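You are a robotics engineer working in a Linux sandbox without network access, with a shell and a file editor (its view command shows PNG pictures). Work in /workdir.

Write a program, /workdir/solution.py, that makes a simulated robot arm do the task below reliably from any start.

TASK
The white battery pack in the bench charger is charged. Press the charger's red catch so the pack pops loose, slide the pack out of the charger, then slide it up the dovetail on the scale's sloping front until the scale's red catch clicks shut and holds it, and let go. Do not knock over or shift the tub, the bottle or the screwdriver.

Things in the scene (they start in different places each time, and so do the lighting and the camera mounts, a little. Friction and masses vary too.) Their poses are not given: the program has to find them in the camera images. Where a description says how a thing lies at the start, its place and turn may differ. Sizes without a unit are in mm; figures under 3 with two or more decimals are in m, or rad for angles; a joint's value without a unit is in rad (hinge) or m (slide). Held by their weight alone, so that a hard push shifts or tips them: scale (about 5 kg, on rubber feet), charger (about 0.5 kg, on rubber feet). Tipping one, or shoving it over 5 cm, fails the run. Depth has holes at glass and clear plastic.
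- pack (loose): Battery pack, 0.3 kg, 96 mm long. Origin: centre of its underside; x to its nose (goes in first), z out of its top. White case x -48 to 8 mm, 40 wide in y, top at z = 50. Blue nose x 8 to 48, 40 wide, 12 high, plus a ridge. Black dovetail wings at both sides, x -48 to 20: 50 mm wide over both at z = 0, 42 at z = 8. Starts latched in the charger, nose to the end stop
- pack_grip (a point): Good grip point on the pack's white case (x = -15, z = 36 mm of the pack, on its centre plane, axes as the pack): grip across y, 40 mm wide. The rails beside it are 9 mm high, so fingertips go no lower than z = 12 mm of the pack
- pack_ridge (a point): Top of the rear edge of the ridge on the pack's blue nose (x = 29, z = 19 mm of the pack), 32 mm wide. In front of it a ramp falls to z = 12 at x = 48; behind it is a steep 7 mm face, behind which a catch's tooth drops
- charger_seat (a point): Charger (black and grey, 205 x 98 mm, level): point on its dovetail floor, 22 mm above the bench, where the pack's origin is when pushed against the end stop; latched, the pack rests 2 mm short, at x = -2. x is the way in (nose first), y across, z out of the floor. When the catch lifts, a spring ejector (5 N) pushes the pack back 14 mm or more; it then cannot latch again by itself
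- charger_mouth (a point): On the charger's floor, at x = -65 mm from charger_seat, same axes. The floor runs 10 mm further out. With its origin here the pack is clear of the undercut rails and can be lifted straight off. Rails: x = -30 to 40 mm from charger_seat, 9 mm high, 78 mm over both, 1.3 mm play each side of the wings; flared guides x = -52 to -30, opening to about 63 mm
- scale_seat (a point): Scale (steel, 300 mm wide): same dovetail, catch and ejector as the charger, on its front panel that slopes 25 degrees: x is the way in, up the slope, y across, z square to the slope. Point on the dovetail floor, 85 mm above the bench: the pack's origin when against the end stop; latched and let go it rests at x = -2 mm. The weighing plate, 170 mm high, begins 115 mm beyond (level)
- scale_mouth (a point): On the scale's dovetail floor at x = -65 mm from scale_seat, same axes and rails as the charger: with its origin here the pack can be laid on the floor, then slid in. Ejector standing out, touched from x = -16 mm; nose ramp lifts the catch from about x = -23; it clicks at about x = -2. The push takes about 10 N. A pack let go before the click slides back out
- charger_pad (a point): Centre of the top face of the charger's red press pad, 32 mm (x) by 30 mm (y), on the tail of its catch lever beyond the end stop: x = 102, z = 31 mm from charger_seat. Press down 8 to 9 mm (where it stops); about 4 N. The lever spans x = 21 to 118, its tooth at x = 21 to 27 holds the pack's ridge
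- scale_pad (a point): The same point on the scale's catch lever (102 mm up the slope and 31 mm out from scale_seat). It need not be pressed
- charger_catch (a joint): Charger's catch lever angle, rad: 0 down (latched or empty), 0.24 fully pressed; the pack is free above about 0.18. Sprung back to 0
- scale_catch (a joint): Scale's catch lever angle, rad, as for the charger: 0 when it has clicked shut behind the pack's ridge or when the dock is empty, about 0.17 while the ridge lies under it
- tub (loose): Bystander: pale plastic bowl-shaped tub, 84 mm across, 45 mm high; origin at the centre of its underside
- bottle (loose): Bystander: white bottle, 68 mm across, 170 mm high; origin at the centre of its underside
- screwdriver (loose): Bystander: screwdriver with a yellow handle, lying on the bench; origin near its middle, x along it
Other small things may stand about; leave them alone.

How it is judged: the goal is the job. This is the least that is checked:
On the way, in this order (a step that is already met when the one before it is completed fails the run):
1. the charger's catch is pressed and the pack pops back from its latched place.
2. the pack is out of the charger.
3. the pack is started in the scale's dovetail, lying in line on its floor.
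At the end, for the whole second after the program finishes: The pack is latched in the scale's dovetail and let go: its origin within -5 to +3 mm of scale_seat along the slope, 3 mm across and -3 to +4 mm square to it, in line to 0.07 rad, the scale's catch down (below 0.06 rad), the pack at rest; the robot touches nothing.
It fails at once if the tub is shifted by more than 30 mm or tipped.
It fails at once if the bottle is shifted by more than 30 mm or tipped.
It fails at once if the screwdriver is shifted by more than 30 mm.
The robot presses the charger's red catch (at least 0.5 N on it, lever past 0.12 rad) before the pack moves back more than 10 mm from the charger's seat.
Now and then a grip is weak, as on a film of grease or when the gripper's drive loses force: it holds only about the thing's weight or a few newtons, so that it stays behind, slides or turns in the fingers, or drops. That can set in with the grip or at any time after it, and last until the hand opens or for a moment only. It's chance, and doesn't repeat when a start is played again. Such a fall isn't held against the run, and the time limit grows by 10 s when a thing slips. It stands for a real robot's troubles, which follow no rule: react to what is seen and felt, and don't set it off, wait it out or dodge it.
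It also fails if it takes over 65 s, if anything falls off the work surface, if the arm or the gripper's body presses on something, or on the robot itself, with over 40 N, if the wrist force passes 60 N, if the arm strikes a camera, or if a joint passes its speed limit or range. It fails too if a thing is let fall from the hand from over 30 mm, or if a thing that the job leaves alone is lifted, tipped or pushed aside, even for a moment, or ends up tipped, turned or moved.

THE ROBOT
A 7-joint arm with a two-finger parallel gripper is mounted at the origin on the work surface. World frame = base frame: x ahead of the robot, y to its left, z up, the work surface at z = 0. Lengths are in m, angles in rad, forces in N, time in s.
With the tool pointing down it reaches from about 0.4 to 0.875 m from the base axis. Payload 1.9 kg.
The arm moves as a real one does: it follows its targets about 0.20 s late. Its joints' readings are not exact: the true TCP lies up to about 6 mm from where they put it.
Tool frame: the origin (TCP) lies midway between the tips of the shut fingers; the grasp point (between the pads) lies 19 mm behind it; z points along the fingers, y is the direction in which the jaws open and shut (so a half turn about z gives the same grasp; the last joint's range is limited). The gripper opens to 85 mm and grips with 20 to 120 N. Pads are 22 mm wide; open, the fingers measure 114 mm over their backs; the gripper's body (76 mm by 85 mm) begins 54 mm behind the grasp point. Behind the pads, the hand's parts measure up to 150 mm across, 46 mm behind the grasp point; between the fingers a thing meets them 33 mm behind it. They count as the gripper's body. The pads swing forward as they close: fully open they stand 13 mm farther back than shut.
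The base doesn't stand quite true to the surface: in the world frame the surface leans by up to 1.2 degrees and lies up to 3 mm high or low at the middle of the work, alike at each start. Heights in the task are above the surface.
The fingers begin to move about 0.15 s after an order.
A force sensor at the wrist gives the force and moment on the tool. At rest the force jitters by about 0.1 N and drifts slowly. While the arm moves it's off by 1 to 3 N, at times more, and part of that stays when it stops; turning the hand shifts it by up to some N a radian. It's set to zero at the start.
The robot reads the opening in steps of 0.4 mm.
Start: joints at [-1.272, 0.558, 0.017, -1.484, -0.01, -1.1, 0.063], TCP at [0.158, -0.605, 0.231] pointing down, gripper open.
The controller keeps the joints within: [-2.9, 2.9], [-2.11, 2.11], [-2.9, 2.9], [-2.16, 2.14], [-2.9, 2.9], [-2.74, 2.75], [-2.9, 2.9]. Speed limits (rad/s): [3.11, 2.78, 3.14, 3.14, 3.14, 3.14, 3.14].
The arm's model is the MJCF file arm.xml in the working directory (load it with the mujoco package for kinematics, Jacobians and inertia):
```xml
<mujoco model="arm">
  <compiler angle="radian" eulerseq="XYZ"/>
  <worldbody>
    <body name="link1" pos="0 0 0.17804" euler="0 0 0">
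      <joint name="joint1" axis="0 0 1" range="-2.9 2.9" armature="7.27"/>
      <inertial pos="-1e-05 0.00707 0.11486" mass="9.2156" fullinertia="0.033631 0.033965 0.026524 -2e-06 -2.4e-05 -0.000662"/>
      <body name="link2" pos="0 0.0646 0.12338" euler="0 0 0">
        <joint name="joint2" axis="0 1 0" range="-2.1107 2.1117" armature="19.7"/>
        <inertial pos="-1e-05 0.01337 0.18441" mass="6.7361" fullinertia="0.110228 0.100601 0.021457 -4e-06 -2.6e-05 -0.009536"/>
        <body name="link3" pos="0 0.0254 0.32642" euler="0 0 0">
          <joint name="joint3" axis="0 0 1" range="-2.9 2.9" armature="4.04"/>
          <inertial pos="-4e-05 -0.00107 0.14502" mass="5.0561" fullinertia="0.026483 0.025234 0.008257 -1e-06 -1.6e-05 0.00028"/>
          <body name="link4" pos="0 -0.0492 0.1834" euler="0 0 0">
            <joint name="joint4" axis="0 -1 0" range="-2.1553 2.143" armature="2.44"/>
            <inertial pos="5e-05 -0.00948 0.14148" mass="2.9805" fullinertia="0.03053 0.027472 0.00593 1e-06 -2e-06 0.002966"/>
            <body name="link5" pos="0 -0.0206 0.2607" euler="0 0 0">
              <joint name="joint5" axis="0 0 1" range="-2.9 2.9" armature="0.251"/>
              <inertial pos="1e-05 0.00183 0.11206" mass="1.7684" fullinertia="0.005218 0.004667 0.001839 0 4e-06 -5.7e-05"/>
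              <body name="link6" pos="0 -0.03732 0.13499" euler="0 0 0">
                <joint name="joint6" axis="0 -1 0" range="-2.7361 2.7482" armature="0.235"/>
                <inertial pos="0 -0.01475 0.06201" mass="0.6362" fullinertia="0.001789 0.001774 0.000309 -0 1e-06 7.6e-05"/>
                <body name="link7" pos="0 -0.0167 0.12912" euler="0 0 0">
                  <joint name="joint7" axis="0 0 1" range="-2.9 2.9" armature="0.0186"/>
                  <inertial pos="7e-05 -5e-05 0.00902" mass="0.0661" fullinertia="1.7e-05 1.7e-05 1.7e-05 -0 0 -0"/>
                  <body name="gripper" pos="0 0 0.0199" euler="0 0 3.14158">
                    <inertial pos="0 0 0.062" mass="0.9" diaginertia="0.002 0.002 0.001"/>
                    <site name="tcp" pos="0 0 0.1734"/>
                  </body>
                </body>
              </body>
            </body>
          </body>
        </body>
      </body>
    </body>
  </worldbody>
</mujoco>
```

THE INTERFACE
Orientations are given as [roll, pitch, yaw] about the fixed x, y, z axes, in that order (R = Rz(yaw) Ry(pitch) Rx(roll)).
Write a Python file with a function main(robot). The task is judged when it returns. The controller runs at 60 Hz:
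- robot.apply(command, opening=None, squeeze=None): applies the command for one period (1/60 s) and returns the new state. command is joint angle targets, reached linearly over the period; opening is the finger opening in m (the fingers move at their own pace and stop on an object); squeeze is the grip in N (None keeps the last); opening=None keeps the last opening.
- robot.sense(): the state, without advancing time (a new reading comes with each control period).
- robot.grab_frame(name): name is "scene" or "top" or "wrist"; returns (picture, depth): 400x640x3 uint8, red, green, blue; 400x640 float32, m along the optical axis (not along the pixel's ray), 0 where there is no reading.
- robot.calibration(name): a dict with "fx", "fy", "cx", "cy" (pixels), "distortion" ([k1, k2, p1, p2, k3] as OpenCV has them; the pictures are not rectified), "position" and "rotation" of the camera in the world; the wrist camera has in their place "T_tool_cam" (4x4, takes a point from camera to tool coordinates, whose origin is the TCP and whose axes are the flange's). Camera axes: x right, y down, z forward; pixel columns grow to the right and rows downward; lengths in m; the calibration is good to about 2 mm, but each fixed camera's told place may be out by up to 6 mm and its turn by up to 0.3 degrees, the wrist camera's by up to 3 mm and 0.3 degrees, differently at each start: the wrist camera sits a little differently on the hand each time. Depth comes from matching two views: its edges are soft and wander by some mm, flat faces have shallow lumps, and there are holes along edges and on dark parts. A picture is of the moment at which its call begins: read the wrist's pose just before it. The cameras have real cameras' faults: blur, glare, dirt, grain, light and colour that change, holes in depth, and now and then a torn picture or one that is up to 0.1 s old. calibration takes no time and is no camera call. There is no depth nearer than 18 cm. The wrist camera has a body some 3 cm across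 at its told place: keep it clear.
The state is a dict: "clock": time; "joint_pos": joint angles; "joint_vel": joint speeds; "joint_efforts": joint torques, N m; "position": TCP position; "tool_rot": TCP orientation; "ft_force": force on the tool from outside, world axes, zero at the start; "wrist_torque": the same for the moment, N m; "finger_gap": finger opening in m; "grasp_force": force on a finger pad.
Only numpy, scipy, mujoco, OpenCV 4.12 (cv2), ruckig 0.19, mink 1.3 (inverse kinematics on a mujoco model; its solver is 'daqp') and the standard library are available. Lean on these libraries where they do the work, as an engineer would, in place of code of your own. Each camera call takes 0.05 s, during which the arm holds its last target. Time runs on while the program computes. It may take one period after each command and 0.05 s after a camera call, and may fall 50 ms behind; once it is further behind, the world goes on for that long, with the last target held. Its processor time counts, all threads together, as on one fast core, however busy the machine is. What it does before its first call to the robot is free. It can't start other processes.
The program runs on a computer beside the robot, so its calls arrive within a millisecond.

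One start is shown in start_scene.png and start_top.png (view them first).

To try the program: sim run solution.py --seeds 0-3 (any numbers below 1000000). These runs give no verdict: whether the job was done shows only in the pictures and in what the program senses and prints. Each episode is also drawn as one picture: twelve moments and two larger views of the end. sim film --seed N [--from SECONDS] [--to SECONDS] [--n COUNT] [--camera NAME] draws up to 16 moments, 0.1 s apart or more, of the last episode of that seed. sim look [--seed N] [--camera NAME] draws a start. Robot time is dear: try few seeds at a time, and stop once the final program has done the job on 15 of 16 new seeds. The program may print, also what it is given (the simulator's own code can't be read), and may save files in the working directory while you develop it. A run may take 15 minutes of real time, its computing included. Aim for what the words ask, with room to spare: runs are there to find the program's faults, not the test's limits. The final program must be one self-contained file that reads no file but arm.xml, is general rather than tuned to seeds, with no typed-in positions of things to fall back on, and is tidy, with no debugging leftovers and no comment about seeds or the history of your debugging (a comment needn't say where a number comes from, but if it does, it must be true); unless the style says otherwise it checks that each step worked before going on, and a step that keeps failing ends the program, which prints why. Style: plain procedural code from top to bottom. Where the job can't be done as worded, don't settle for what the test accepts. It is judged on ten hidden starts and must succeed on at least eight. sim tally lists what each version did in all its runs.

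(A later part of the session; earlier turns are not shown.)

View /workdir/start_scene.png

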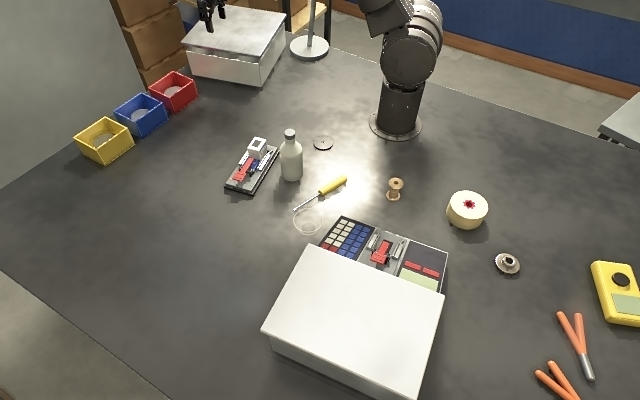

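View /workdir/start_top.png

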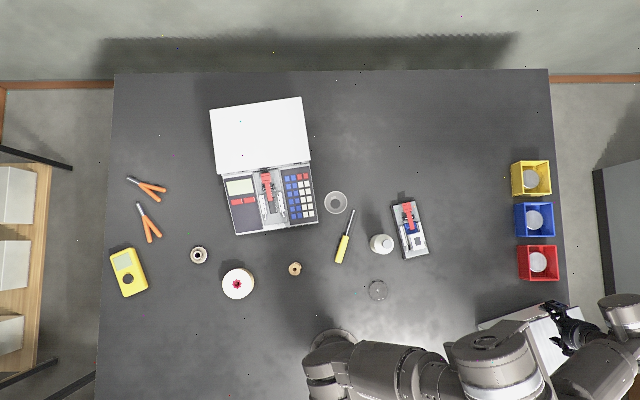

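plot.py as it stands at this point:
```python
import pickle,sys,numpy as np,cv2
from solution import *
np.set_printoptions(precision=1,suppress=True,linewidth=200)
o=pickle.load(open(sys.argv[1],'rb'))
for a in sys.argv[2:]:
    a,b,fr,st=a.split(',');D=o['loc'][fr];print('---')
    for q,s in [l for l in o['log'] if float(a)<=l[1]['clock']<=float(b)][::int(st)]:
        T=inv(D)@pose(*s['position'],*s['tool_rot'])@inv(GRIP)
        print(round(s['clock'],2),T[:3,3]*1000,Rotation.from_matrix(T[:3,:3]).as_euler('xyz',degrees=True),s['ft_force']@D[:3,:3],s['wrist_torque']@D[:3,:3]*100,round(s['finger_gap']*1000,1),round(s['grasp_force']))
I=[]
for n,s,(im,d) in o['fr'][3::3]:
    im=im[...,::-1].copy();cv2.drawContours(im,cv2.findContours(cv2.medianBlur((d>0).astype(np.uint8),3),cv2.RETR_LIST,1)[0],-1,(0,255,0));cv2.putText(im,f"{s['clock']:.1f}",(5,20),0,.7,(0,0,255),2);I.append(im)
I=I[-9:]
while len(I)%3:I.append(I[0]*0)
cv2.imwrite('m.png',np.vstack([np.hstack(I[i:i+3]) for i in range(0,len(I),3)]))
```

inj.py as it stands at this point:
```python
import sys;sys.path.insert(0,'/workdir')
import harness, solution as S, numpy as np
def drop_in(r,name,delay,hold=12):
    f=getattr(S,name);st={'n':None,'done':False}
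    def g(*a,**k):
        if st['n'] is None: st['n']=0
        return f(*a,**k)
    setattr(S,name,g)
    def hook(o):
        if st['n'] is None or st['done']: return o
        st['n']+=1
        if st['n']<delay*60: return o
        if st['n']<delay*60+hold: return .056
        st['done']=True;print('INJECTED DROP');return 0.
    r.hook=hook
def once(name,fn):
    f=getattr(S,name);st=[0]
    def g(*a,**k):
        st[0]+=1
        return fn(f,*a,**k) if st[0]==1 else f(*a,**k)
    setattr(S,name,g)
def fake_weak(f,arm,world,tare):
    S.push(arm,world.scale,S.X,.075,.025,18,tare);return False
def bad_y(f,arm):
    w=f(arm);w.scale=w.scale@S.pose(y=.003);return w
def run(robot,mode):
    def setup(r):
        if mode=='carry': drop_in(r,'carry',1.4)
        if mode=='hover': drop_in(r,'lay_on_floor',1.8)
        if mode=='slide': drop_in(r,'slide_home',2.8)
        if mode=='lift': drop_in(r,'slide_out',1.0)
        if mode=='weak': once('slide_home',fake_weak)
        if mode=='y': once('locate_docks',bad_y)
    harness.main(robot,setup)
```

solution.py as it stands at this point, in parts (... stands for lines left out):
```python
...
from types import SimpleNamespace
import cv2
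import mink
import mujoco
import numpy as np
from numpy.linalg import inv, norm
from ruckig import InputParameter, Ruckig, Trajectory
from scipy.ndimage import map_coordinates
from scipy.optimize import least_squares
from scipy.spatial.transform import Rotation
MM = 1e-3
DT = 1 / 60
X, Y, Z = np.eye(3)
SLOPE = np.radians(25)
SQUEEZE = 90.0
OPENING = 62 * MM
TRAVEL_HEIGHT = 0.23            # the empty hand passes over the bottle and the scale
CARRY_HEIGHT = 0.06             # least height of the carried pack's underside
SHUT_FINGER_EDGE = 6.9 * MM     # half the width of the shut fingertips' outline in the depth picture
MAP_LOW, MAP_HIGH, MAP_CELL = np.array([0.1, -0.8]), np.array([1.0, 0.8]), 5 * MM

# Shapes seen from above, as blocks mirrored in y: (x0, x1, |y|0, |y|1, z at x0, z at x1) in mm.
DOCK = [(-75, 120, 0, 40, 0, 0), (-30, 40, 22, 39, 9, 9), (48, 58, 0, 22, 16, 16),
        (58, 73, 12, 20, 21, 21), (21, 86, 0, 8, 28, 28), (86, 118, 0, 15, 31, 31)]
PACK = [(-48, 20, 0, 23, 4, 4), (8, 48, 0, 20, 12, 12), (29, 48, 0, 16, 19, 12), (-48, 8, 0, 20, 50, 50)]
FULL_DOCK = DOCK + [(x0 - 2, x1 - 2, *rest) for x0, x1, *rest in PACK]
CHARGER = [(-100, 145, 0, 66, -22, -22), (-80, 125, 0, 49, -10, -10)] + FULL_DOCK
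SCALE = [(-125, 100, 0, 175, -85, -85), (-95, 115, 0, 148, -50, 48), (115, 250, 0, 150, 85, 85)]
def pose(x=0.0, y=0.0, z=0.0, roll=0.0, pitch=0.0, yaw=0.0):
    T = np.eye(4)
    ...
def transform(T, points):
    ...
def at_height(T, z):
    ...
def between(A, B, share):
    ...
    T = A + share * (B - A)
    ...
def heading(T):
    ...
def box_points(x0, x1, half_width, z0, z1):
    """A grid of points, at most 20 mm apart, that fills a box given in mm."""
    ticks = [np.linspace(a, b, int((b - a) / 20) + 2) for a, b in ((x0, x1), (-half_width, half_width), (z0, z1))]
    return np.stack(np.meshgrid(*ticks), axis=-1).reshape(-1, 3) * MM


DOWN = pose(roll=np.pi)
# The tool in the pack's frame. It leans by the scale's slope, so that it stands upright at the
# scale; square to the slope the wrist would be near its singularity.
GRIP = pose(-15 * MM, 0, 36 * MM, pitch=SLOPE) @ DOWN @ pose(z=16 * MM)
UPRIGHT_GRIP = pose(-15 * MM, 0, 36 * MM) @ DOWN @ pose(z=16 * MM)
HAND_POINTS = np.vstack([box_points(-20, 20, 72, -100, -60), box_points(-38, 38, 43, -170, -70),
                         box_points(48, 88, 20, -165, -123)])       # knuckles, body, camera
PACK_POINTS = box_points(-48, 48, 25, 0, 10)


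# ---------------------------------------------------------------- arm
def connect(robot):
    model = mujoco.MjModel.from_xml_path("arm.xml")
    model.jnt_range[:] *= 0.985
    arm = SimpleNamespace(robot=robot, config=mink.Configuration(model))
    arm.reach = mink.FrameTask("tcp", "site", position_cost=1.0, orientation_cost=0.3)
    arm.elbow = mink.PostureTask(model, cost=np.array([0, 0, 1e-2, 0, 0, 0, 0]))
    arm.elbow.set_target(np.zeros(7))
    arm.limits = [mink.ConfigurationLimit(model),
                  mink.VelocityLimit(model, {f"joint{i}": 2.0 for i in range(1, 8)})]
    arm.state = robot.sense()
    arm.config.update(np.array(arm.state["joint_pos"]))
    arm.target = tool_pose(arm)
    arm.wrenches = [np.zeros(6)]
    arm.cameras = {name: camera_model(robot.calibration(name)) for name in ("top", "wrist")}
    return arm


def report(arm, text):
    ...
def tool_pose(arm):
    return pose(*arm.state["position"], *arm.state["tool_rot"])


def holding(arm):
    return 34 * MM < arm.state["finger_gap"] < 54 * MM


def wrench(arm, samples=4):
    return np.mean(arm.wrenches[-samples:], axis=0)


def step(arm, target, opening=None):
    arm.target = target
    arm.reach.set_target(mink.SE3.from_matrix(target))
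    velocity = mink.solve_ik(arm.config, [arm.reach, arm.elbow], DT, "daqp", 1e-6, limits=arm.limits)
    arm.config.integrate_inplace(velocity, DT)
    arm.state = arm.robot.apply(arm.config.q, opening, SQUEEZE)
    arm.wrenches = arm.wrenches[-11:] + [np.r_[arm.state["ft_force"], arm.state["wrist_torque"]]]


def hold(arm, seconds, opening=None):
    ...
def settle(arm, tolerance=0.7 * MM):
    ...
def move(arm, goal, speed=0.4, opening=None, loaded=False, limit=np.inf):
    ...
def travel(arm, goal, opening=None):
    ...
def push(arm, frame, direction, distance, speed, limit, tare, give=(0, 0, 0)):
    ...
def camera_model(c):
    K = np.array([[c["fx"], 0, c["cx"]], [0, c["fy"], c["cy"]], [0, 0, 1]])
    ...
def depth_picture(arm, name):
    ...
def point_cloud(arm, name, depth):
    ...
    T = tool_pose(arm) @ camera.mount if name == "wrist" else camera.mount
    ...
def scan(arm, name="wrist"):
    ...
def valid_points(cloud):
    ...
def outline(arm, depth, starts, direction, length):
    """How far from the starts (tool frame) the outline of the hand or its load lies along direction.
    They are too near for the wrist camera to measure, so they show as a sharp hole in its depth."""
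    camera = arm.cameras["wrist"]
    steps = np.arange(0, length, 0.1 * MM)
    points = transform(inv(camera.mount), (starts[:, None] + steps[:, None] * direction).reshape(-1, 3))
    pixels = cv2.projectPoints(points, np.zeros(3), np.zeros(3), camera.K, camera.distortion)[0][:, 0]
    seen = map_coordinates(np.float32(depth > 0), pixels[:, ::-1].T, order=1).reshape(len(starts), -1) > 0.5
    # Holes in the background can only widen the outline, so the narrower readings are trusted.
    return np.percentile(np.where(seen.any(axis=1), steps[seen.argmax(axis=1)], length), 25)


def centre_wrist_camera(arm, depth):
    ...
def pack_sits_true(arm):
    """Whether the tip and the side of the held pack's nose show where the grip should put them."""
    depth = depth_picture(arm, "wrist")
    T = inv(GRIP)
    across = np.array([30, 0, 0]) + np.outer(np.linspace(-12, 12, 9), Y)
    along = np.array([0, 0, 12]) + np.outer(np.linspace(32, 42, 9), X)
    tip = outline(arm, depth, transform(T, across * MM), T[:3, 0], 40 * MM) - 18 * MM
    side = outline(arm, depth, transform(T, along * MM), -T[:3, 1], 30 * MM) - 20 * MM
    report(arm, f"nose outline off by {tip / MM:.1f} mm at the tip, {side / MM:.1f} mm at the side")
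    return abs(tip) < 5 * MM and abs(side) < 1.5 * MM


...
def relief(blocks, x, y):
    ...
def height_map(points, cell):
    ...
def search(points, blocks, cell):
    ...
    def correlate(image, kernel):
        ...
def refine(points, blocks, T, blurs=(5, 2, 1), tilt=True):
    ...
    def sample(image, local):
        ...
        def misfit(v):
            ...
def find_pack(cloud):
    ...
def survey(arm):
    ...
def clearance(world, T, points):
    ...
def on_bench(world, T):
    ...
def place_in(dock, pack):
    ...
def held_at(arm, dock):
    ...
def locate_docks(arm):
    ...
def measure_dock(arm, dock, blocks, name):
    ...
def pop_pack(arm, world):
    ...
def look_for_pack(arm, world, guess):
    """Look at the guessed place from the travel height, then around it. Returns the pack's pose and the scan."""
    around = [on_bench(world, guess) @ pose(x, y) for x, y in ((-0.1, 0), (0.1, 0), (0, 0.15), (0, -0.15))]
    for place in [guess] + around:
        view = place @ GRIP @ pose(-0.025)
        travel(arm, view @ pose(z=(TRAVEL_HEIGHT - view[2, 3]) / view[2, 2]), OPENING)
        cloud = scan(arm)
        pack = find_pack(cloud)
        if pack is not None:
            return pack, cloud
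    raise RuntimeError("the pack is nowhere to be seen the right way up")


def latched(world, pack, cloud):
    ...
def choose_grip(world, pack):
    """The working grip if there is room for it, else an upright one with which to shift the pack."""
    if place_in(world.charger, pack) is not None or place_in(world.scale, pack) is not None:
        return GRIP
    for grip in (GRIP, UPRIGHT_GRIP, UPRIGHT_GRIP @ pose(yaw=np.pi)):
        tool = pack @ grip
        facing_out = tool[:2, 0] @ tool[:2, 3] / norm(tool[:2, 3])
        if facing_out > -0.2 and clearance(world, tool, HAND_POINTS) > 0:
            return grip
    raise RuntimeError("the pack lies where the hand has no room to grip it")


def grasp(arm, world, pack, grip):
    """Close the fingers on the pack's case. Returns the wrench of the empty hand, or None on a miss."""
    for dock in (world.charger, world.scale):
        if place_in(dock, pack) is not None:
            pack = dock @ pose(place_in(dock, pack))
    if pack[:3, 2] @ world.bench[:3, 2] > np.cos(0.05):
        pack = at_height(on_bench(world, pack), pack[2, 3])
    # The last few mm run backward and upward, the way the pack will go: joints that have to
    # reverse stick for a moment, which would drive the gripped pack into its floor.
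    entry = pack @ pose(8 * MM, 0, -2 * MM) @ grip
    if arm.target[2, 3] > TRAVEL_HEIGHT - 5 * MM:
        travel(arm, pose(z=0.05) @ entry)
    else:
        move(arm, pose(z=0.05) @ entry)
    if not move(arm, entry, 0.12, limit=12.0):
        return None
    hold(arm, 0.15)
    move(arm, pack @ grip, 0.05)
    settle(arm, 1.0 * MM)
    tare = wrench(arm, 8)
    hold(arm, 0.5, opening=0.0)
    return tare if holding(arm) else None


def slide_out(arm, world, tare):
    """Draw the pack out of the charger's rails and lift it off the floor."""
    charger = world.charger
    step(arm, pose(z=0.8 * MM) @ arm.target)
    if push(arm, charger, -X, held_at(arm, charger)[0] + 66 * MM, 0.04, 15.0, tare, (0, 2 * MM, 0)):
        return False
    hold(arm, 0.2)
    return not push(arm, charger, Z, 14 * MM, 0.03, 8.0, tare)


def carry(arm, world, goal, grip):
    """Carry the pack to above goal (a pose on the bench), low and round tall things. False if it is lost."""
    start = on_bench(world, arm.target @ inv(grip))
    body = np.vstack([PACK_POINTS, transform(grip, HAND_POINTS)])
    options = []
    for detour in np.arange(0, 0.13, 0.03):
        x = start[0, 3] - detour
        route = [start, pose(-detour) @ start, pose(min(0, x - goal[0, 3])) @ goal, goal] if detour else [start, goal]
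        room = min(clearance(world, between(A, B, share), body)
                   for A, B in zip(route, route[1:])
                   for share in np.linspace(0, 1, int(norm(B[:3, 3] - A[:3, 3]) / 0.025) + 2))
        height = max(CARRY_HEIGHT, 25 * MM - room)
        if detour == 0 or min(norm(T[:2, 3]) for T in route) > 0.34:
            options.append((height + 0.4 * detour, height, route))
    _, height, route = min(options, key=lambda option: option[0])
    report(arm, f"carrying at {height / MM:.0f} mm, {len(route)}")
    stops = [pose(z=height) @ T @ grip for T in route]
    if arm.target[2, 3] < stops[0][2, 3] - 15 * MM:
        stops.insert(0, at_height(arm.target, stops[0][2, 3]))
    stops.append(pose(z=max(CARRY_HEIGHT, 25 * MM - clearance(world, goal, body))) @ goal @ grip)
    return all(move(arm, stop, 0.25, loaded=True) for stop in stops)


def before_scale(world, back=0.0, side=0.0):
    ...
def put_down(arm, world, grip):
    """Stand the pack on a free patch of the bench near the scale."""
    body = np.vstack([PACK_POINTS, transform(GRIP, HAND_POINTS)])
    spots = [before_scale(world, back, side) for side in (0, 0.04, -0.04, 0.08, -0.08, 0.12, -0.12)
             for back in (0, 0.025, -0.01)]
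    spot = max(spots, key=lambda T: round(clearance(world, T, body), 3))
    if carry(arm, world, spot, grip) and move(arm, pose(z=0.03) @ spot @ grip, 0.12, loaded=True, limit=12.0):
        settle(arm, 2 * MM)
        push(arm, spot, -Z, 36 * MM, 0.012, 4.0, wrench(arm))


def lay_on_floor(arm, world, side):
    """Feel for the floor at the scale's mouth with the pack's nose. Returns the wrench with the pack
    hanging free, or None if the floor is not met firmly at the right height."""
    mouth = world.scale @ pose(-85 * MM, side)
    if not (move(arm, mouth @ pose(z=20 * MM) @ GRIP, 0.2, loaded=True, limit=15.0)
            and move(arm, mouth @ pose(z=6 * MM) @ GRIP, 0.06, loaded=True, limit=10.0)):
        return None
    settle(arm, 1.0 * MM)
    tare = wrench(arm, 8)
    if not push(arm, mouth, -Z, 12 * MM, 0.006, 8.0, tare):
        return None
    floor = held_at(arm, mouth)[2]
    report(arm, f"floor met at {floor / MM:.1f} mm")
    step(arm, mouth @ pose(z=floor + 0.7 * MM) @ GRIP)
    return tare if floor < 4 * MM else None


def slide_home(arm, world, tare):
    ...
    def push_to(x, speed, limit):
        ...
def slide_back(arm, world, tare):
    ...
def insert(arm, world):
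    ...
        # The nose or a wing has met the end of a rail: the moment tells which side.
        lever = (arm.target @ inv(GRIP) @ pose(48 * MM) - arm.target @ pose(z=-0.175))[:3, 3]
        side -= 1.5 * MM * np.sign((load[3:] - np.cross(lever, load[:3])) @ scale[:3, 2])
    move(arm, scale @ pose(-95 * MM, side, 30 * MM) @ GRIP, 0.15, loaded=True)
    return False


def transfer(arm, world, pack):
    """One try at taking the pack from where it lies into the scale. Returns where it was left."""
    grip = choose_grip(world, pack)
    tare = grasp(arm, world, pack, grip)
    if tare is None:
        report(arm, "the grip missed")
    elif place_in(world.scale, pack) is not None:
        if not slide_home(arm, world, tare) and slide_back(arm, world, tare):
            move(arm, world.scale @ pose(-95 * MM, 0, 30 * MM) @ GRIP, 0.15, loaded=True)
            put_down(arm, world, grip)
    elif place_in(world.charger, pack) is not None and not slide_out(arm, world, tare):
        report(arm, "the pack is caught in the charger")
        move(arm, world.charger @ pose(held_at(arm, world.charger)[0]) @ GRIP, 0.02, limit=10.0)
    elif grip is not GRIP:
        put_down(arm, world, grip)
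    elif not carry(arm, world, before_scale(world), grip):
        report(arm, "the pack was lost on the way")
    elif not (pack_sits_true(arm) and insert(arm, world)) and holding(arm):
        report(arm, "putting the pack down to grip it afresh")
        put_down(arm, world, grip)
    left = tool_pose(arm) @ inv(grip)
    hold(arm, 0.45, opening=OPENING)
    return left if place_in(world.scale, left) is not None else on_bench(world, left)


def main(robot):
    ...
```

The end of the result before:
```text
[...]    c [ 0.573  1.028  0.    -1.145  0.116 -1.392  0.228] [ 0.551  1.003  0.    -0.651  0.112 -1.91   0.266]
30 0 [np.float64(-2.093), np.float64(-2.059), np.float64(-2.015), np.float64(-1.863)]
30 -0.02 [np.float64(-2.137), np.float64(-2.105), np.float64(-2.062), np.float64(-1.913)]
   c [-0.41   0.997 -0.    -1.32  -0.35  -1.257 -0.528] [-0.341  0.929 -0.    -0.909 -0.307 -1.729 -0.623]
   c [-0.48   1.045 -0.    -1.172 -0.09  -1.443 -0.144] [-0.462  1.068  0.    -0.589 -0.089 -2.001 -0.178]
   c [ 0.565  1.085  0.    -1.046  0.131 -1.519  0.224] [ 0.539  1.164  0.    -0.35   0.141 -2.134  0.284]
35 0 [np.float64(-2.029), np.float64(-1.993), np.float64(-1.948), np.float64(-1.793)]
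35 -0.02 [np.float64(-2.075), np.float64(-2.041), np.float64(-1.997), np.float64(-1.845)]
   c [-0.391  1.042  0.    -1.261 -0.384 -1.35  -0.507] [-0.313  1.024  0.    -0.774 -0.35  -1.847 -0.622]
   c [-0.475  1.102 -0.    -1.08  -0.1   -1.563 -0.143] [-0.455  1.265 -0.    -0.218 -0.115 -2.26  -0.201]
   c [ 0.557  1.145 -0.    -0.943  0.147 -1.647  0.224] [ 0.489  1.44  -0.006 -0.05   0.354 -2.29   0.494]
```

```bash
cd /workdir; python - <<'E'
s=open('solution.py').read()
def rep(a,b):
    global s
    assert s.count(a)==1,a
    s=s.replace(a,b)
def between(a,b,new):
    global s
    i=s.index(a);j=s.index(b,i);s=s[:i]+new+s[j:]
between("# The tool in the pack's frame.","UPRIGHT_GRIP",'''# The tool in the pack's frame. It leans toward the nose: square to the scale's slope, the wrist
# would be near its singularity and the elbow at its limit.
GRIP = pose(-15 * MM, 0, 36 * MM, pitch=np.radians(33)) @ DOWN @ pose(z=16 * MM)
''')
rep("model.jnt_range[:] *= 0.985","model.jnt_range[:] *= 0.99")
rep('''def step(arm, target, opening=None):''','''def step(arm, target, opening=None, squeeze=None):''')
rep("opening, SQUEEZE)","opening, squeeze)")
between("def push(","# ------",'''def push(arm, frame, direction, distance, speed, limit, tare, give=(0, 0, 0), lean=0.0):
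    """Creep along a direction of frame until the force against it passes limit (True) or the distance
    is covered (False). The path may shift by up to give along the frame's axes, to yield to side
    forces and to lean on the floor with the force lean."""
    axes, start, give = frame[:3, :3], arm.target, np.array(give)
    shift = np.zeros(3)
    for travelled in np.arange(speed * DT, distance + speed * DT, speed * DT):
        force = (wrench(arm, 3) - tare)[:3] @ axes
        if -force @ direction > limit:
            along = axes @ direction
            lead = (arm.target[:3, 3] - arm.state["position"]) @ along
            step(arm, pose(*(-lead * along)) @ arm.target)
            return True
        side, up = force[1] - np.clip(force[1], -3, 3), np.clip(force[2] - lean, -8, 8)
        shift = np.clip(shift + MM * DT * (0.25 * side * Y + 0.1 * up * Z), -give, give)
        step(arm, pose(*(axes @ (travelled * direction + shift))) @ start)
    return False


''')
rep('''    hold(arm, 0.5, opening=0.0)
''','''    # The pads swing forward as they bite, so the squeeze is built up gently.
    for squeeze in np.r_[np.full(22, 20.0), np.linspace(20.0, SQUEEZE, 18)]:
        step(arm, arm.target, 0.0, squeeze)
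    hold(arm, 0.1)
''')
rep('''    return abs(tip) < 5 * MM and abs(side) < 1.5 * MM''','''    return abs(tip) < 5 * MM and abs(side) < 1.5 * MM and arm.state["grasp_force"] > SQUEEZE / 2''')
rep("view = place @ GRIP @ pose(-0.025)","view = place @ pose(0, 0, 0.03, pitch=SLOPE) @ DOWN @ pose(-0.04)")
between("def lay_on_floor(","def transfer(",'''def lay_on_floor(arm, world):
    """Feel for the floor at the scale's mouth with the pack's nose. Returns the wrench with the pack
    hanging free, or None if the floor is not met firmly at the right height."""
    mouth = world.scale @ pose(-85 * MM)
    if not (move(arm, mouth @ pose(z=20 * MM) @ GRIP, 0.2, loaded=True, limit=15.0)
            and move(arm, mouth @ pose(z=5 * MM) @ GRIP, 0.07, loaded=True, limit=10.0)):
        return None
    settle(arm, 1.0 * MM)
    tare = wrench(arm, 8)
    if not push(arm, mouth, -Z, 11 * MM, 0.006, 8.0, tare):
        return None
    floor = held_at(arm, mouth)[2]
    report(arm, f"floor met at {floor / MM:.1f} mm")
    step(arm, mouth @ pose(z=floor + 0.3 * MM) @ GRIP)
    return tare if floor < 3.5 * MM and holding(arm) else None


def slide_home(arm, world, tare):
    """Push the pack up the dovetail. True if it meets the end stop, which lies past the click."""
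    scale = world.scale

    def push_to(x, speed, limit):
        aim = (inv(scale) @ arm.target @ inv(GRIP))[0, 3]
        return push(arm, scale, X, x - aim, speed, limit, tare, (0, 1.5 * MM, 1.0 * MM), lean=4.0)

    for _ in range(4):
        if not (push_to(-72 * MM, 0.015, 13.0) or push_to(-9 * MM, 0.025, 18.0)):
            break
        # The nose or a wing has met the end of a rail: the moment tells on which side.
        load = wrench(arm, 3) - tare
        lever = (arm.target @ inv(GRIP) @ pose(34 * MM) - arm.target @ pose(z=-0.175))[:3, 3]
        side = np.sign((load[3:] - np.cross(lever, load[:3])) @ scale[:3, 2])
        report(arm, f"blocked at {held_at(arm, scale)[0] / MM:.0f} mm, on the {'left' if side > 0 else 'right'}")
        back = scale[:3, :3] @ np.array([-5, -1.3 * side, 0]) * MM
        move(arm, pose(*back) @ arm.target, 0.02)
        hold(arm, 0.4)
    else:
        return False
    stopped = push_to(-5 * MM, 0.008, 18.0)
    if not holding(arm) or -(wrench(arm, 10) - tare)[:3] @ scale[:3, 0] < 4.0:
        return False        # the ejector's 5 N is not felt: the fingers are sliding over the pack
    stopped = stopped or push_to(10 * MM, 0.007, 15.0)
    if stopped and held_at(arm, scale)[0] < -3 * MM:
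        stopped = push_to(10 * MM, 0.007, 24.0)
    report(arm, f"push ended at {held_at(arm, scale)[0] / MM:.1f} mm")
    return stopped and held_at(arm, scale)[0] > -5 * MM


def slide_back(arm, world, tare):
    """Draw the pack back out of the scale's rails. False if it will not come."""
    distance = held_at(arm, world.scale)[0] + 80 * MM
    step(arm, pose(*(world.scale[:3, 2] * 1.5 * MM)) @ arm.target)
    return not push(arm, world.scale, -X, distance, 0.035, 14.0, tare, (0, 1.5 * MM, 1.0 * MM))


def insert(arm, world, tare):
    """Push the pack home from the scale's floor, or else take it off again. True if it stays there."""
    if tare is not None:
        if slide_home(arm, world, tare):
            return True
        report(arm, "the pack did not go home")
        if holding(arm) and not slide_back(arm, world, tare):
            return True
    if holding(arm):
        move(arm, world.scale @ pose(-95 * MM, 0, 25 * MM) @ GRIP, 0.15, loaded=True)
    return False


''')
between("    elif place_in(world.scale, pack) is not None:\n        if not slide_home","    elif place_in(world.charger",'''    elif place_in(world.scale, pack) is not None:
        if not insert(arm, world, tare):
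            put_down(arm, world, grip)
''')
rep('''    elif not (pack_sits_true(arm) and insert(arm, world)) and holding(arm):
        report(arm, "putting the pack down to grip it afresh")
''','''    elif not (pack_sits_true(arm) and insert(arm, world, lay_on_floor(arm, world))):
''')
rep('''    """Stand the pack on a free patch of the bench near the scale."""
''','''    """Stand the pack, if it is still held, on a free patch of the bench near the scale."""
    if not holding(arm):
        return
    report(arm, "putting the pack down to grip it afresh")
''')
open('solution.py','w').write(s)
E
rm d/r_*; sim run harness.py --seeds 7-14
```

```text
seed 7: ran (35.94 s, 1.19 s of it while the program computed)
  peaks (forces smoothed over 0.04 s; joint_speed as a share of its limit): {'wrist_N': 17.97, 'joint_speed': 0.41}
  printed:
      3.9 s  scale measured, 85% of the points fit
      6.9 s  charger measured, 86% of the points fit
          [locate_docks 1.0-6.9 peak 6 N ]
     12.7 s  pack popped loose
          [pop_pack 7.1-12.7 peak 18 N [-36.7  -1.2  -0.8  -0.6   0.1  -0.5]]
          [grasp 12.9-16.0 peak 8 N ]
          [slide_out 16.1-17.5 peak 7 N ]
     17.5 s  carrying at 119 mm, 4
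          [carry 17.5-22.9 peak 6 N ]
     23.2 s  nose outline off by -0.1 mm at the tip, -0.1 mm at the side
     26.6 s  floor met at -0.2 mm
          [lay_on_floor 23.4-26.6 peak 11 N ]
     32.1 s  push ended at 1.1 mm
          [slide_home 26.7-32.1 peak 18 N ]
          [look_for_pack 32.6-34.3 peak 3 N [ 0.4 -1.2 -0.9  0.1  0.5  0.4]]
     34.3 s  done: the pack is latched in the scale
    d/r_28554.pkl
seed 8: ran (32.97 s, 1.31 s of it while the program computed)
  peaks (forces smoothed over 0.04 s; joint_speed as a share of its limit): {'wrist_N': 17.86, 'joint_speed': 0.42}
  printed:
      3.2 s  scale measured, 85% of the points fit
      5.9 s  charger measured, 87% of the points fit
          [locate_docks 1.1-5.9 peak 5 N ]
     11.8 s  pack popped loose
          [pop_pack 6.2-11.8 peak 18 N [-44.8  -0.4  -0.3  -0.5  -0.1  -0. ]]
          [grasp 12.0-15.2 peak 11 N ]
          [slide_out 15.2-16.4 peak 5 N ]
     16.4 s  carrying at 65 mm, 2
          [carry 16.4-19.8 peak 5 N ]
     20.1 s  nose outline off by -0.6 mm at the tip, 0.0 mm at the side
     23.6 s  floor met at -0.5 mm
          [lay_on_floor 20.3-23.7 peak 10 N ]
     29.1 s  push ended at 1.0 mm
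          [slide_home 23.7-29.1 peak 17 N ]
          [look_for_pack 29.6-31.4 peak 3 N [ 0.3 -0.9 -0.8 -0.2  0.6  0.4]]
     31.4 s  done: the pack is latched in the scale
    d/r_28556.pkl
seed 9: ran (36.81 s, 1.26 s of it while the program computed)
  peaks (forces smoothed over 0.04 s; joint_speed as a share of its limit): {'wrist_N': 17.65, 'joint_speed': 0.4}
  printed:
      4.1 s  scale measured, 85% of the points fit
      7.2 s  charger measured, 87% of the points fit
          [locate_docks 1.0-7.2 peak 6 N ]
     13.1 s  pack popped loose
          [pop_pack 7.4-13.1 peak 17 N [-38.4  -1.8  -0.9  -0.7  -0.    0.7]]
          [grasp 13.3-16.5 peak 11 N ]
          [slide_out 16.5-17.9 peak 5 N ]
     17.9 s  carrying at 94 mm, 4
          [carry 17.9-23.5 peak 6 N ]
     23.8 s  nose outline off by -1.2 mm at the tip, -0.1 mm at the side
     27.4 s  floor met at 0.4 mm
          [lay_on_floor 24.0-27.4 peak 10 N ]
     33.0 s  push ended at 1.2 mm
          [slide_home 27.4-33.0 peak 18 N ]
          [look_for_pack 33.4-35.2 peak 3 N [ 0.  -1.7 -0.6  0.1  0.6  0.9]]
     35.2 s  done: the pack is latched in the scale
    d/r_28558.pkl
seed 10: ran (33.3 s, 1.3 s of it while the program computed)
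  peaks (forces smoothed over 0.04 s; joint_speed as a share of its limit): {'wrist_N': 17.6, 'joint_speed': 0.43}
  printed:
      3.5 s  scale measured, 85% of the points fit
      6.4 s  charger measured, 86% of the points fit
          [locate_docks 1.1-6.4 peak 5 N ]
     12.0 s  pack popped loose
          [pop_pack 6.7-12.0 peak 17 N [-43.6   0.2   0.7  -0.6  -0.   -0.3]]
          [grasp 12.3-15.4 peak 11 N ]
          [slide_out 15.5-16.7 peak 9 N ]
     16.7 s  carrying at 60 mm, 2
          [carry 16.7-19.7 peak 6 N ]
     20.0 s  nose outline off by -1.2 mm at the tip, 0.6 mm at the side
     24.0 s  floor met at -1.1 mm
          [lay_on_floor 20.1-24.1 peak 10 N ]
     29.5 s  push ended at 0.3 mm
          [slide_home 24.1-29.5 peak 17 N ]
          [look_for_pack 30.0-31.8 peak 4 N [-0.3 -0.1 -0.7  0.1  0.5 -0.1]]
     31.8 s  done: the pack is latched in the scale
    d/r_28559.pkl
seed 11: ran (41.12 s, 0.8 s of it while the program computed)
  peaks (forces smoothed over 0.04 s; joint_speed as a share of its limit): {'wrist_N': 18.1, 'joint_speed': 0.38}
  printed:
      2.9 s  scale measured, 84% of the points fit
      5.9 s  charger measured, 87% of the points fit
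          [locate_docks 0.8-5.9 peak 5 N ]
     11.5 s  pack popped loose
          [pop_pack 6.1-11.5 peak 19 N [-41.8   0.1   0.9   0.1   0.1   0.5]]
          [grasp 11.7-14.8 peak 12 N ]
          [slide_out 14.9-16.1 peak 4 N ]
     16.1 s  carrying at 89 mm, 2
          [carry 16.1-16.6 peak 3 N ]
     16.6 s  the pack was lost on the way
          [look_for_pack 17.1-18.8 peak 4 N [-243.4  509.    44.7   -1.2   24.7   -1.6]]
          [grasp 18.9-22.8 peak 11 N ]
          [slide_out 22.8-23.9 peak 11 N ]
     23.9 s  carrying at 89 mm, 2
          [carry 23.9-27.9 peak 6 N ]
     28.2 s  nose outline off by -0.1 mm at the tip, 0.3 mm at the side
     31.9 s  floor met at -1.2 mm
          [lay_on_floor 28.4-31.9 peak 12 N ]
     37.3 s  push ended at -0.4 mm
          [slide_home 31.9-37.3 peak 19 N ]
          [look_for_pack 37.8-39.5 peak 4 N [ 0.1 -0.4 -0.6  0.   0.6  0.5]]
     39.5 s  done: the pack is latched in the scale
    d/r_32310.pkl
seed 12: stopped at 65.00 s: out of time (65.0 s, 1.52 s of it while the program computed)
  peaks (forces smoothed over 0.04 s; joint_speed as a share of its limit): {'wrist_N': 30.55, 'joint_speed': 0.41}
  printed:
      4.5 s  scale measured, 86% of the points fit
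      7.3 s  charger measured, 86% of the points fit
          [locate_docks 1.6-7.3 peak 5 N ]
     13.3 s  pack popped loose
          [pop_pack 7.5-13.3 peak 16 N [-34.5  -0.6  -1.3  -0.3  -0.1   0.2]]
          [grasp 13.4-16.6 peak 11 N ]
          [slide_out 16.6-18.1 peak 5 N ]
     18.1 s  carrying at 89 mm, 4
          [carry 18.1-23.3 peak 6 N ]
     23.8 s  nose outline off by 22.0 mm at the tip, -0.1 mm at the side
     23.8 s  putting the pack down to grip it afresh
     23.8 s  carrying at 60 mm, 2
          [carry 23.9-24.7 peak 4 N ]
          [put_down 23.9-27.8 peak 25 N ]
          [look_for_pack 28.2-30.1 peak 3 N [-191.6   40.1   -6.4   -0.6   25.6   -0.2]]
          [grasp 30.3-34.3 peak 15 N ]
     34.3 s  carrying at 60 mm, 2
          [carry 34.3-35.7 peak 4 N ]
     36.0 s  nose outline off by 22.0 mm at the tip, 0.2 mm at the side
     36.0 s  putting the pack down to grip it afresh
     36.0 s  carrying at 60 mm, 2
          [carry 36.1-36.9 peak 4 N ]
          [put_down 36.1-40.1 peak 24 N ]
          [look_for_pack 40.5-42.4 peak 5 N [-190.6   39.9   -6.9   -0.6   25.7    0.3]]
          [grasp 42.6-46.6 peak 15 N ]
     46.6 s  carrying at 60 mm, 2
          [carry 46.6-48.0 peak 6 N ]
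     48.3 s  nose outline off by 22.0 mm at the tip, 0.2 mm at the side
     48.3 s  putting the pack down to grip it afresh
     48.3 s  carrying at 60 mm, 2
          [carry 48.5-49.2 peak 5 N ]
          [put_down 48.5-52.4 peak 16 N ]
          [look_for_pack 52.9-54.8 peak 4 N [-189.9   39.9   -7.2   -0.4   25.7    0.3]]
          [grasp 55.0-58.9 peak 15 N ]
     58.9 s  carrying at 60 mm, 2
          [carry 59.0-60.3 peak 5 N ]
     60.6 s  nose outline off by 22.0 mm at the tip, 0.3 mm at the side
     60.6 s  putting the pack down to grip it afresh
     60.6 s  carrying at 60 mm, 2
          [carry 60.8-61.6 peak 4 N ]
          [put_down 60.8-64.7 peak 24 N ]
    d/r_32595.pkl
seed 13: ran (34.8 s, 1.25 s of it while the program computed)
  peaks (forces smoothed over 0.04 s; joint_speed as a share of its limit): {'wrist_N': 17.9, 'joint_speed': 0.43}
  printed:
      3.9 s  scale measured, 86% of the points fit
      6.7 s  charger measured, 87% of the points fit
          [locate_docks 1.0-6.7 peak 6 N ]
     12.7 s  pack popped loose
          [pop_pack 7.0-12.7 peak 15 N [-42.3  -1.   -0.6  -0.4  -0.    0.5]]
          [grasp 13.0-16.1 peak 10 N ]
          [slide_out 16.1-17.4 peak 4 N ]
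     17.4 s  carrying at 91 mm, 4
          [carry 17.4-21.9 peak 5 N ]
     22.1 s  nose outline off by -0.6 mm at the tip, -0.2 mm at the side
     25.5 s  floor met at 0.2 mm
          [lay_on_floor 22.2-25.5 peak 10 N ]
     30.9 s  push ended at 0.5 mm
          [slide_home 25.5-30.9 peak 17 N ]
          [look_for_pack 31.4-33.2 peak 4 N [ 0.  -1.4 -0.6  0.1  0.6  0.8]]
     33.2 s  done: the pack is latched in the scale
    d/r_456.pkl
seed 14: ran (35.46 s, 1.16 s of it while the program computed)
  peaks (forces smoothed over 0.04 s; joint_speed as a share of its limit): {'wrist_N': 17.48, 'joint_speed': 0.38}
  printed:
      3.9 s  scale measured, 85% of the points fit
      6.8 s  charger measured, 86% of the points fit
          [locate_docks 0.9-6.8 peak 5 N ]
     12.6 s  pack popped loose
          [pop_pack 7.1-12.6 peak 17 N [-40.   -0.8   0.6   0.3  -0.1  -0.2]]
          [grasp 12.8-15.9 peak 8 N ]
          [slide_out 15.9-17.3 peak 5 N ]
     17.3 s  carrying at 117 mm, 4
          [carry 17.3-22.1 peak 6 N ]
     22.5 s  nose outline off by -1.5 mm at the tip, 0.5 mm at the side
     25.9 s  floor met at -0.8 mm
          [lay_on_floor 22.7-25.9 peak 12 N ]
     31.6 s  push ended at 1.2 mm
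          [slide_home 26.0-31.6 peak 20 N ]
          [look_for_pack 32.0-33.8 peak 4 N [-0.1 -0.8 -0.4  0.1  0.4  0.4]]
     33.8 s  done: the pack is latched in the scale
    d/r_481.pkl
seed 7 drawn, picture: /workdir/pics/film_28_7.png
seed 8 drawn, picture: /workdir/pics/film_28_8.png
seed 9 drawn, picture: /workdir/pics/film_28_9.png
seed 10 drawn, picture: /workdir/pics/film_28_10.png
seed 11 drawn, picture: /workdir/pics/film_28_11.png
seed 12 drawn, picture: /workdir/pics/film_28_12.png
seed 13 drawn, picture: /workdir/pics/film_28_13.png
seed 14 drawn, picture: /workdir/pics/film_28_14.png
8 run
```

```bash
cd /workdir; python plot.py d/r_32310.pkl 14.3,16.8,charger,5 22.3,24,charger,8; sim film --seed 11 --from 15.5 --to 18 --n 12 --camera wrist
```

```text
---
14.3 [-42.   -0.2  -0.2] [ 0.6 -0.4  0. ] [ 0.3  0.1 -0.1] [  0.5 -37.2  -0.2] 53.8 0
14.38 [-42.   -0.1  -0.2] [ 0.6 -0.4 -0. ] [ 1.6  1.6 -0.3] [ 11.  -44.8  -7.2] 41.3 0
14.47 [-42.    0.1   0. ] [ 0.7 -0.4 -0. ] [-0.3  1.3  0.5] [ 15.7 -23.5  -6.7] 39.8 22
14.55 [-42.    0.1   0.1] [ 0.7 -0.4 -0. ] [0.4 1.4 2.9] [15.6 -7.7 -7. ] 39.4 41
14.63 [-42.    0.    0.1] [ 0.6 -0.4 -0. ] [0.7 1.3 2.3] [ 13.4 -24.3  -3.9] 39.4 50
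14.72 [-42.   0.   0.] [ 0.6 -0.4 -0. ] [-0.2  1.3 -0.8] [ 16.2 -37.4  -8.3] 39.8 15
14.8 [-42.   0.   0.] [ 0.6 -0.4 -0. ] [-0.2  1.1 -0.8] [ 15.6 -38.3  -7.7] 39.8 14
14.88 [-42.   0.   0.] [ 0.6 -0.4 -0. ] [-0.2  1.2 -0.7] [ 15.6 -38.   -7.7] 39.8 13
14.97 [-42.    0.    0.1] [ 0.6 -0.4 -0. ] [-0.1  1.2 -0.9] [ 16.1 -38.4  -7.4] 39.8 13
15.05 [-42.7  -0.1   0.1] [ 0.6 -0.5 -0. ] [1.7 3.  0.3] [ 49.9 -54.5 -19.9] 39.8 13
15.13 [-45.1  -0.3   0.4] [ 0.6 -0.5  0. ] [1.7 1.7 0.6] [ 25.1 -55.7  -5.8] 39.8 13
15.22 [-48.5  -0.3   0.8] [ 0.6 -0.4  0. ] [ 1.   1.5 -0.3] [ 17.9 -52.6  -2.4] 39.8 13
15.3 [-51.8  -0.3   0.9] [ 0.6 -0.4  0. ] [1.4 1.  0.4] [  9.7 -52.5  -1.1] 39.8 13
15.38 [-55.2  -0.3   0.9] [ 0.6 -0.4  0. ] [ 1.3  1.  -0. ] [  7.9 -51.9  -1.3] 39.8 13
15.47 [-58.5  -0.3   0.9] [ 0.6 -0.4  0. ] [1.4 0.3 0. ] [  7.  -51.9  -1.5] 39.8 13
15.55 [-61.9  -0.3   0.8] [ 0.6 -0.4  0. ] [ 1.2  0.9 -0.9] [  3.9 -50.4  -1.2] 39.8 13
15.63 [-64.5  -0.3   0.9] [ 0.6 -0.4  0. ] [ 1.4  0.7 -0.5] [ -0.3 -52.3  -0. ] 39.8 13
15.72 [-65.5  -0.3   0.9] [ 0.6 -0.4  0. ] [ 0.9 -0.  -0.5] [ -5.  -50.5   0.8] 39.8 13
15.8 [-65.8  -0.3   1. ] [ 0.6 -0.4  0. ] [ 0.9 -0.1 -1.1] [ -5.4 -51.8  -0.6] 39.8 13
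15.88 [-65.6  -0.2   1.8] [ 0.6 -0.5 -0.1] [ 0.1 -1.  -0.8] [-11.  -42.8   0.9] 39.8 12
15.97 [-65.    0.4   3.5] [ 0.7 -0.6 -0.1] [ 1.1 -0.1 -1.5] [ -7.6 -47.8  -1.6] 39.8 13
16.05 [-65.5   0.4   6.3] [ 0.7 -0.5 -0.2] [ 0.6  0.5 -0.9] [ -7.7 -46.8   0.4] 39.8 13
16.13 [-66.    0.4   9. ] [ 0.7 -0.4 -0.2] [ 0.4 -0.4 -1.6] [ -7.4 -47.   -0. ] 39.8 14
16.22 [-66.5   0.4  11.6] [ 0.7 -0.4 -0.2] [ 0.2 -0.1 -1.3] [ -8.1 -45.8  -0. ] 39.8 14
16.3 [-66.8   0.4  13.6] [ 0.7 -0.3 -0.2] [ 0.4 -0.6 -0.9] [ -7.3 -46.8  -0.2] 39.8 14
16.38 [-67.3   0.2  15.5] [ 0.7 -0.3 -0.3] [ 0.9  0.7 -1.6] [  4.6 -49.9  -2.7] 39.8 14
16.47 [-68.2  -0.3  19.5] [ 0.6 -0.1 -0.3] [-1.5  0.9 -1.8] [  6.4 -47.7  -4.9] 39.4 14
16.55 [-68.9  -1.6  27.2] [ 0.5 -0.1 -0.2] [ 1.  -0.1 -1.3] [ 12.3 -42.7  -6.1] 39.0 13
16.63 [-69.8  -2.9  38.3] [ 0.4 -0.  -0.2] [-0.2  1.1 -0. ] [ -0.4 -38.2   0.1] 28.8 0
16.72 [-69.4  -2.4  50.3] [ 0.5 -0.2 -0.1] [-1.4 -0.3  1.7] [ -0.9 -33.8   0.1] 15.5 0
16.8 [-67.8  -0.9  58.5] [ 0.7 -0.5 -0. ] [ 0.1 -0.3  0.2] [  0.4 -34.8  -0.8] 11.0 0
---
22.3 [-50.    0.2  -0.2] [ 0.7 -0.4  0.1] [ 0.2  0.1 -0.3] [  0.3 -36.9  -0.4] 48.9 0
22.43 [-50.    0.3  -0. ] [ 0.7 -0.4  0. ] [ 0.6 -0.7 -0.2] [-20.1 -39.4   6.2] 39.8 25
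22.57 [-50.    0.3  -0. ] [ 0.7 -0.4  0. ] [ 1.2 -0.3  3.8] [-19.4 -16.1   3. ] 39.4 53
22.7 [-50.    0.3   0.1] [ 0.7 -0.4  0. ] [ 2.6 -0.5  9.2] [-28.    8.1   7. ] 39.0 85
22.83 [-50.    0.3   0. ] [ 0.7 -0.4  0. ] [ 2.8 -0.3 10.1] [-27.8  12.5   6.8] 39.0 89
22.97 [-50.    0.4   0.2] [ 0.7 -0.4  0. ] [ 1.   0.2 -1.8] [ -3.4 -60.1   0.5] 39.0 90
23.1 [-53.8   0.2   0.3] [ 0.7 -0.4  0. ] [ 0.4 -0.  -2.9] [ -0.1 -62.2  -0.7] 39.0 90
23.23 [-58.8   0.3   0.6] [ 0.6 -0.4  0. ] [ 0.2  0.  -2.9] [ -0.1 -61.6  -0.6] 39.0 90
23.37 [-63.8   0.4   0.9] [ 0.7 -0.4  0.1] [ 0.5  0.5 -2.6] [ -0.4 -59.1  -0.6] 39.0 90
23.5 [-66.1   0.4   1. ] [ 0.7 -0.4  0.1] [ 0.2  0.5 -3. ] [  0.1 -60.9  -1.3] 39.0 90
23.63 [-66.4   0.4   1.4] [ 0.7 -0.4  0. ] [-0.2  0.2 -3.1] [ -0.8 -61.7  -0.3] 39.0 90
23.77 [-65.5   1.1   4. ] [ 0.8 -0.6 -0.1] [ 0.1  0.6 -2.6] [  0.1 -65.1  -1.5] 39.0 90
23.9 [-66.5   1.    8.5] [ 0.8 -0.4 -0.1] [ 0.2  0.1 -2.4] [ -1.5 -61.1  -0.1] 39.0 90
picture: /workdir/pics/part_1_11.png
```

```bash
cd /workdir; python - <<'E'
s=open('solution.py').read()
def rep(a,b):
    global s
    assert s.count(a)==1,a
    s=s.replace(a,b)
def between(a,b,new):
    global s
    i=s.index(a);j=s.index(b,i);s=s[:i]+new+s[j:]
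rep("CARRY_HEIGHT = 0.06             # least height of the carried pack's underside\n",
"CARRY_HEIGHT = 0.06             # least height of the carried pack's underside\nCHECK_HEIGHT = 0.08             # from here the bench behind the held pack is far enough to give depth\n")
rep('''    They are too near for the wrist camera to measure, so they show as a sharp hole in its depth."""''',
'''    They are too near for the wrist camera to measure, so they show as a sharp hole in its depth.
    NaN if there is no background to show the outline."""''')
rep('''    return np.percentile(np.where(seen.any(axis=1), steps[seen.argmax(axis=1)], length), 25)''',
'''    reached = steps[seen.argmax(axis=1)][seen.any(axis=1)]
    return np.percentile(reached, 25) if len(reached) > len(starts) / 2 else np.nan''')
rep('''    return abs(tip) < 5 * MM and abs(side) < 1.5 * MM and arm.state["grasp_force"] > SQUEEZE / 2''',
'''    return firm(arm) and not (abs(tip) > 5 * MM or abs(side) > 1.5 * MM)''')
rep('''def wrench(arm, samples=4):''','''def firm(arm):
    return holding(arm) and arm.state["grasp_force"] > SQUEEZE / 2


def moment_about(arm, load, point):
    """The moment of a measured wrench about a point; the sensor sits 175 mm behind the TCP."""
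    return load[3:] - np.cross(point - transform(tool_pose(arm), -0.175 * Z), load[:3])


def wrench(arm, samples=4):''')
rep('''        load = wrench(arm, 3) - tare
        lever = (arm.target @ inv(GRIP) @ pose(34 * MM) - arm.target @ pose(z=-0.175))[:3, 3]
        side = np.sign((load[3:] - np.cross(lever, load[:3])) @ scale[:3, 2])
''','''        front = transform(tool_pose(arm) @ inv(GRIP), 34 * MM * X)
        side = np.sign(moment_about(arm, wrench(arm, 3) - tare, front) @ scale[:3, 2])
''')
between("def slide_out(","def carry(",'''def slide_out(arm, world, tare):
    """Draw the pack out of the charger's rails and lift it a little. False if it has stayed behind."""
    charger = world.charger
    step(arm, pose(z=0.8 * MM) @ arm.target)
    if not firm(arm) or push(arm, charger, -X, held_at(arm, charger)[0] + 66 * MM, 0.04, 15.0, tare, (0, 2 * MM, 0)):
        return False
    hold(arm, 0.2)
    if not firm(arm) or push(arm, charger, Z, 11 * MM, 0.03, 8.0, tare):
        return False
    hold(arm, 0.45)
    # A free pack hangs beneath the fingers. Wings still under the rails load it well ahead of them.
    load = wrench(arm, 10) - tare
    nose_down = moment_about(arm, load, transform(tool_pose(arm), -16 * MM * Z)) @ charger[:3, 1]
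    report(arm, f"lifted {-load[2]:.1f} N, {nose_down:.2f} Nm")
    return firm(arm) and 1.5 < -load[2] < 6.0 and nose_down < 0.15


''')
rep("stops.append(pose(z=max(CARRY_HEIGHT,","stops.append(pose(z=max(CHECK_HEIGHT,")
rep('''report(arm, "the pack is caught in the charger")''','''report(arm, "the pack did not come with the hand")''')
open('solution.py','w').write(s)
s=open('inj.py').read()
rep("hold=12","hold=30");rep(".056",".050")
rep("        if mode=='weak'","""        if mode=='late': drop_in(r,'slide_home',3.6)
        if mode=='early': drop_in(r,'slide_home',1.2)
        if STOP:
            f=S.look_for_pack
            def g(arm,world,guess):
                t=S.travel
                n=[0]
                def tt(*a,**k):
                    n[0]+=1
                    if n[0]>1: raise RuntimeError('not found at first look')
                    return t(*a,**k)
                S.travel=tt
                f(arm,world,S.on_bench(world,guess));raise RuntimeError('found')
            S.look_for_pack=g
        if mode=='weak'""")
s=s.replace("def run(robot,mode):","def run(robot,mode,STOP=False):")
open('inj.py','w').write(s)
E
for m in carry hover slide early; do printf "import sys;sys.path.insert(0,'/workdir')\nimport inj\ndef main(robot): inj.run(robot,'$m',True)\n" > j_$m.py; done
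rm d/r_*; (sim run j_slide.py --seeds 15-16; sim run j_hover.py --seeds 17; sim run j_early.py --seeds 18;  sim run j_carry.py --seeds 19-20) | grep -v -e measured -e '\[locate' -e popped
```

```text
seed 15: ran (34.12 s, 0.88 s of it while the program computed)
  peaks (forces smoothed over 0.04 s; joint_speed as a share of its limit): {'wrist_N': 16.22, 'joint_speed': 0.45}
  printed:
          [pop_pack 6.9-12.6 peak 17 N [-38.9  -1.2  -1.2  -0.7  -0.2  -0.7]]
          [grasp 12.7-15.9 peak 11 N ]
     17.6 s  lifted 3.3 N, -0.04 Nm
          [slide_out 15.9-17.6 peak 4 N ]
     17.6 s  carrying at 88 mm, 4
          [carry 17.6-22.1 peak 5 N ]
     22.3 s  nose outline off by 1.1 mm at the tip, 0.1 mm at the side
     26.1 s  floor met at -0.1 mm
          [lay_on_floor 22.4-26.1 peak 9 N ]
    INJECTED DROP
          [slide_home 26.2-30.0 peak 16 N ]
     30.0 s  the pack did not go home
     32.6 s  stopped: not found at first look
    d/r_10871.pkl
seed 16: ran (34.83 s, 0.63 s of it while the program computed)
  peaks (forces smoothed over 0.04 s; joint_speed as a share of its limit): {'wrist_N': 18.32, 'joint_speed': 0.43}
  printed:
          [pop_pack 6.7-12.4 peak 19 N [-39.3  -2.    0.3  -0.7  -0.    0.5]]
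          [grasp 12.5-15.7 peak 11 N ]
     17.4 s  lifted 3.5 N, -0.03 Nm
          [slide_out 15.7-17.4 peak 5 N ]
     17.4 s  carrying at 106 mm, 4
          [carry 17.4-22.9 peak 6 N ]
     23.3 s  nose outline off by -1.2 mm at the tip, 0.4 mm at the side
     26.8 s  floor met at -1.0 mm
          [lay_on_floor 23.5-26.9 peak 9 N ]
    INJECTED DROP
          [slide_home 26.9-30.7 peak 15 N ]
     30.7 s  the pack did not go home
     33.3 s  stopped: not found at first look
    d/r_10872.pkl
seed 15 drawn, picture: /workdir/pics/film_30_15.png
seed 16 drawn, picture: /workdir/pics/film_30_16.png
2 run
seed 17: ran (27.91 s, 0.57 s of it while the program computed)
  peaks (forces smoothed over 0.04 s; joint_speed as a share of its limit): {'wrist_N': 15.58, 'joint_speed': 0.47}
  printed:
          [pop_pack 6.0-11.8 peak 16 N [-48.   -0.3  -1.3  -0.5  -0.2  -0.1]]
          [grasp 12.0-15.2 peak 11 N ]
     16.6 s  lifted 3.1 N, 0.01 Nm
          [slide_out 15.2-16.6 peak 10 N ]
     16.6 s  carrying at 60 mm, 2
          [carry 16.6-20.2 peak 5 N ]
     20.5 s  nose outline off by -0.1 mm at the tip, 0.0 mm at the side
    INJECTED DROP
     23.7 s  floor met at 1.9 mm
          [lay_on_floor 20.7-23.7 peak 11 N ]
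     26.4 s  stopped: not found at first look
    d/r_14279.pkl
seed 17 drawn, picture: /workdir/pics/film_31_17.png
1 run
seed 18: ran (20.89 s, 1.19 s of it while the program computed)
  peaks (forces smoothed over 0.04 s; joint_speed as a share of its limit): {'wrist_N': 18.72, 'joint_speed': 0.4}
  printed:
          [pop_pack 7.4-13.0 peak 19 N [-41.6  -1.    0.3  -0.1  -0.1   0.6]]
          [grasp 13.2-16.4 peak 11 N ]
          [slide_out 16.4-16.4 peak 1 N ]
     16.4 s  the pack did not come with the hand
          [look_for_pack 17.5-19.3 peak 5 N [ -94.  -494.7  -27.9    6.1   24.8   13. ]]
     19.3 s  stopped: found
    d/r_15979.pkl
seed 18 drawn, picture: /workdir/pics/film_32_18.png
1 run
seed 19: ran (23.92 s, 1.39 s of it while the program computed)
  peaks (forces smoothed over 0.04 s; joint_speed as a share of its limit): {'wrist_N': 15.7, 'joint_speed': 0.39}
  printed:
          [pop_pack 7.4-12.8 peak 16 N [-35.8  -1.    0.5  -0.6  -0.1  -0. ]]
          [grasp 13.0-16.1 peak 9 N ]
     17.9 s  lifted 3.4 N, 0.02 Nm
          [slide_out 16.1-17.9 peak 4 N ]
     17.9 s  carrying at 89 mm, 4
    INJECTED DROP
          [carry 17.9-20.1 peak 6 N ]
     20.1 s  the pack was lost on the way
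          [look_for_pack 20.6-22.4 peak 3 N [-150.8 -498.6  -24.8    2.9   25.3    6.9]]
     22.4 s  stopped: found
    d/r_17528.pkl
seed 20: ran (23.33 s, 0.65 s of it while the program computed)
  peaks (forces smoothed over 0.04 s; joint_speed as a share of its limit): {'wrist_N': 15.13, 'joint_speed': 0.37}
  printed:
          [pop_pack 6.8-12.5 peak 15 N [-37.5  -1.7  -0.9  -0.7  -0.1   0.2]]
          [grasp 12.6-15.8 peak 10 N ]
     17.6 s  lifted 3.1 N, -0.02 Nm
          [slide_out 15.8-17.6 peak 10 N ]
     17.6 s  carrying at 118 mm, 4
    INJECTED DROP
          [carry 17.6-19.7 peak 5 N ]
     19.7 s  the pack was lost on the way
     21.8 s  stopped: not found at first look
    d/r_17530.pkl
seed 19 drawn, picture: /workdir/pics/film_34_19.png
seed 20 drawn, picture: /workdir/pics/film_34_20.png
2 run
```

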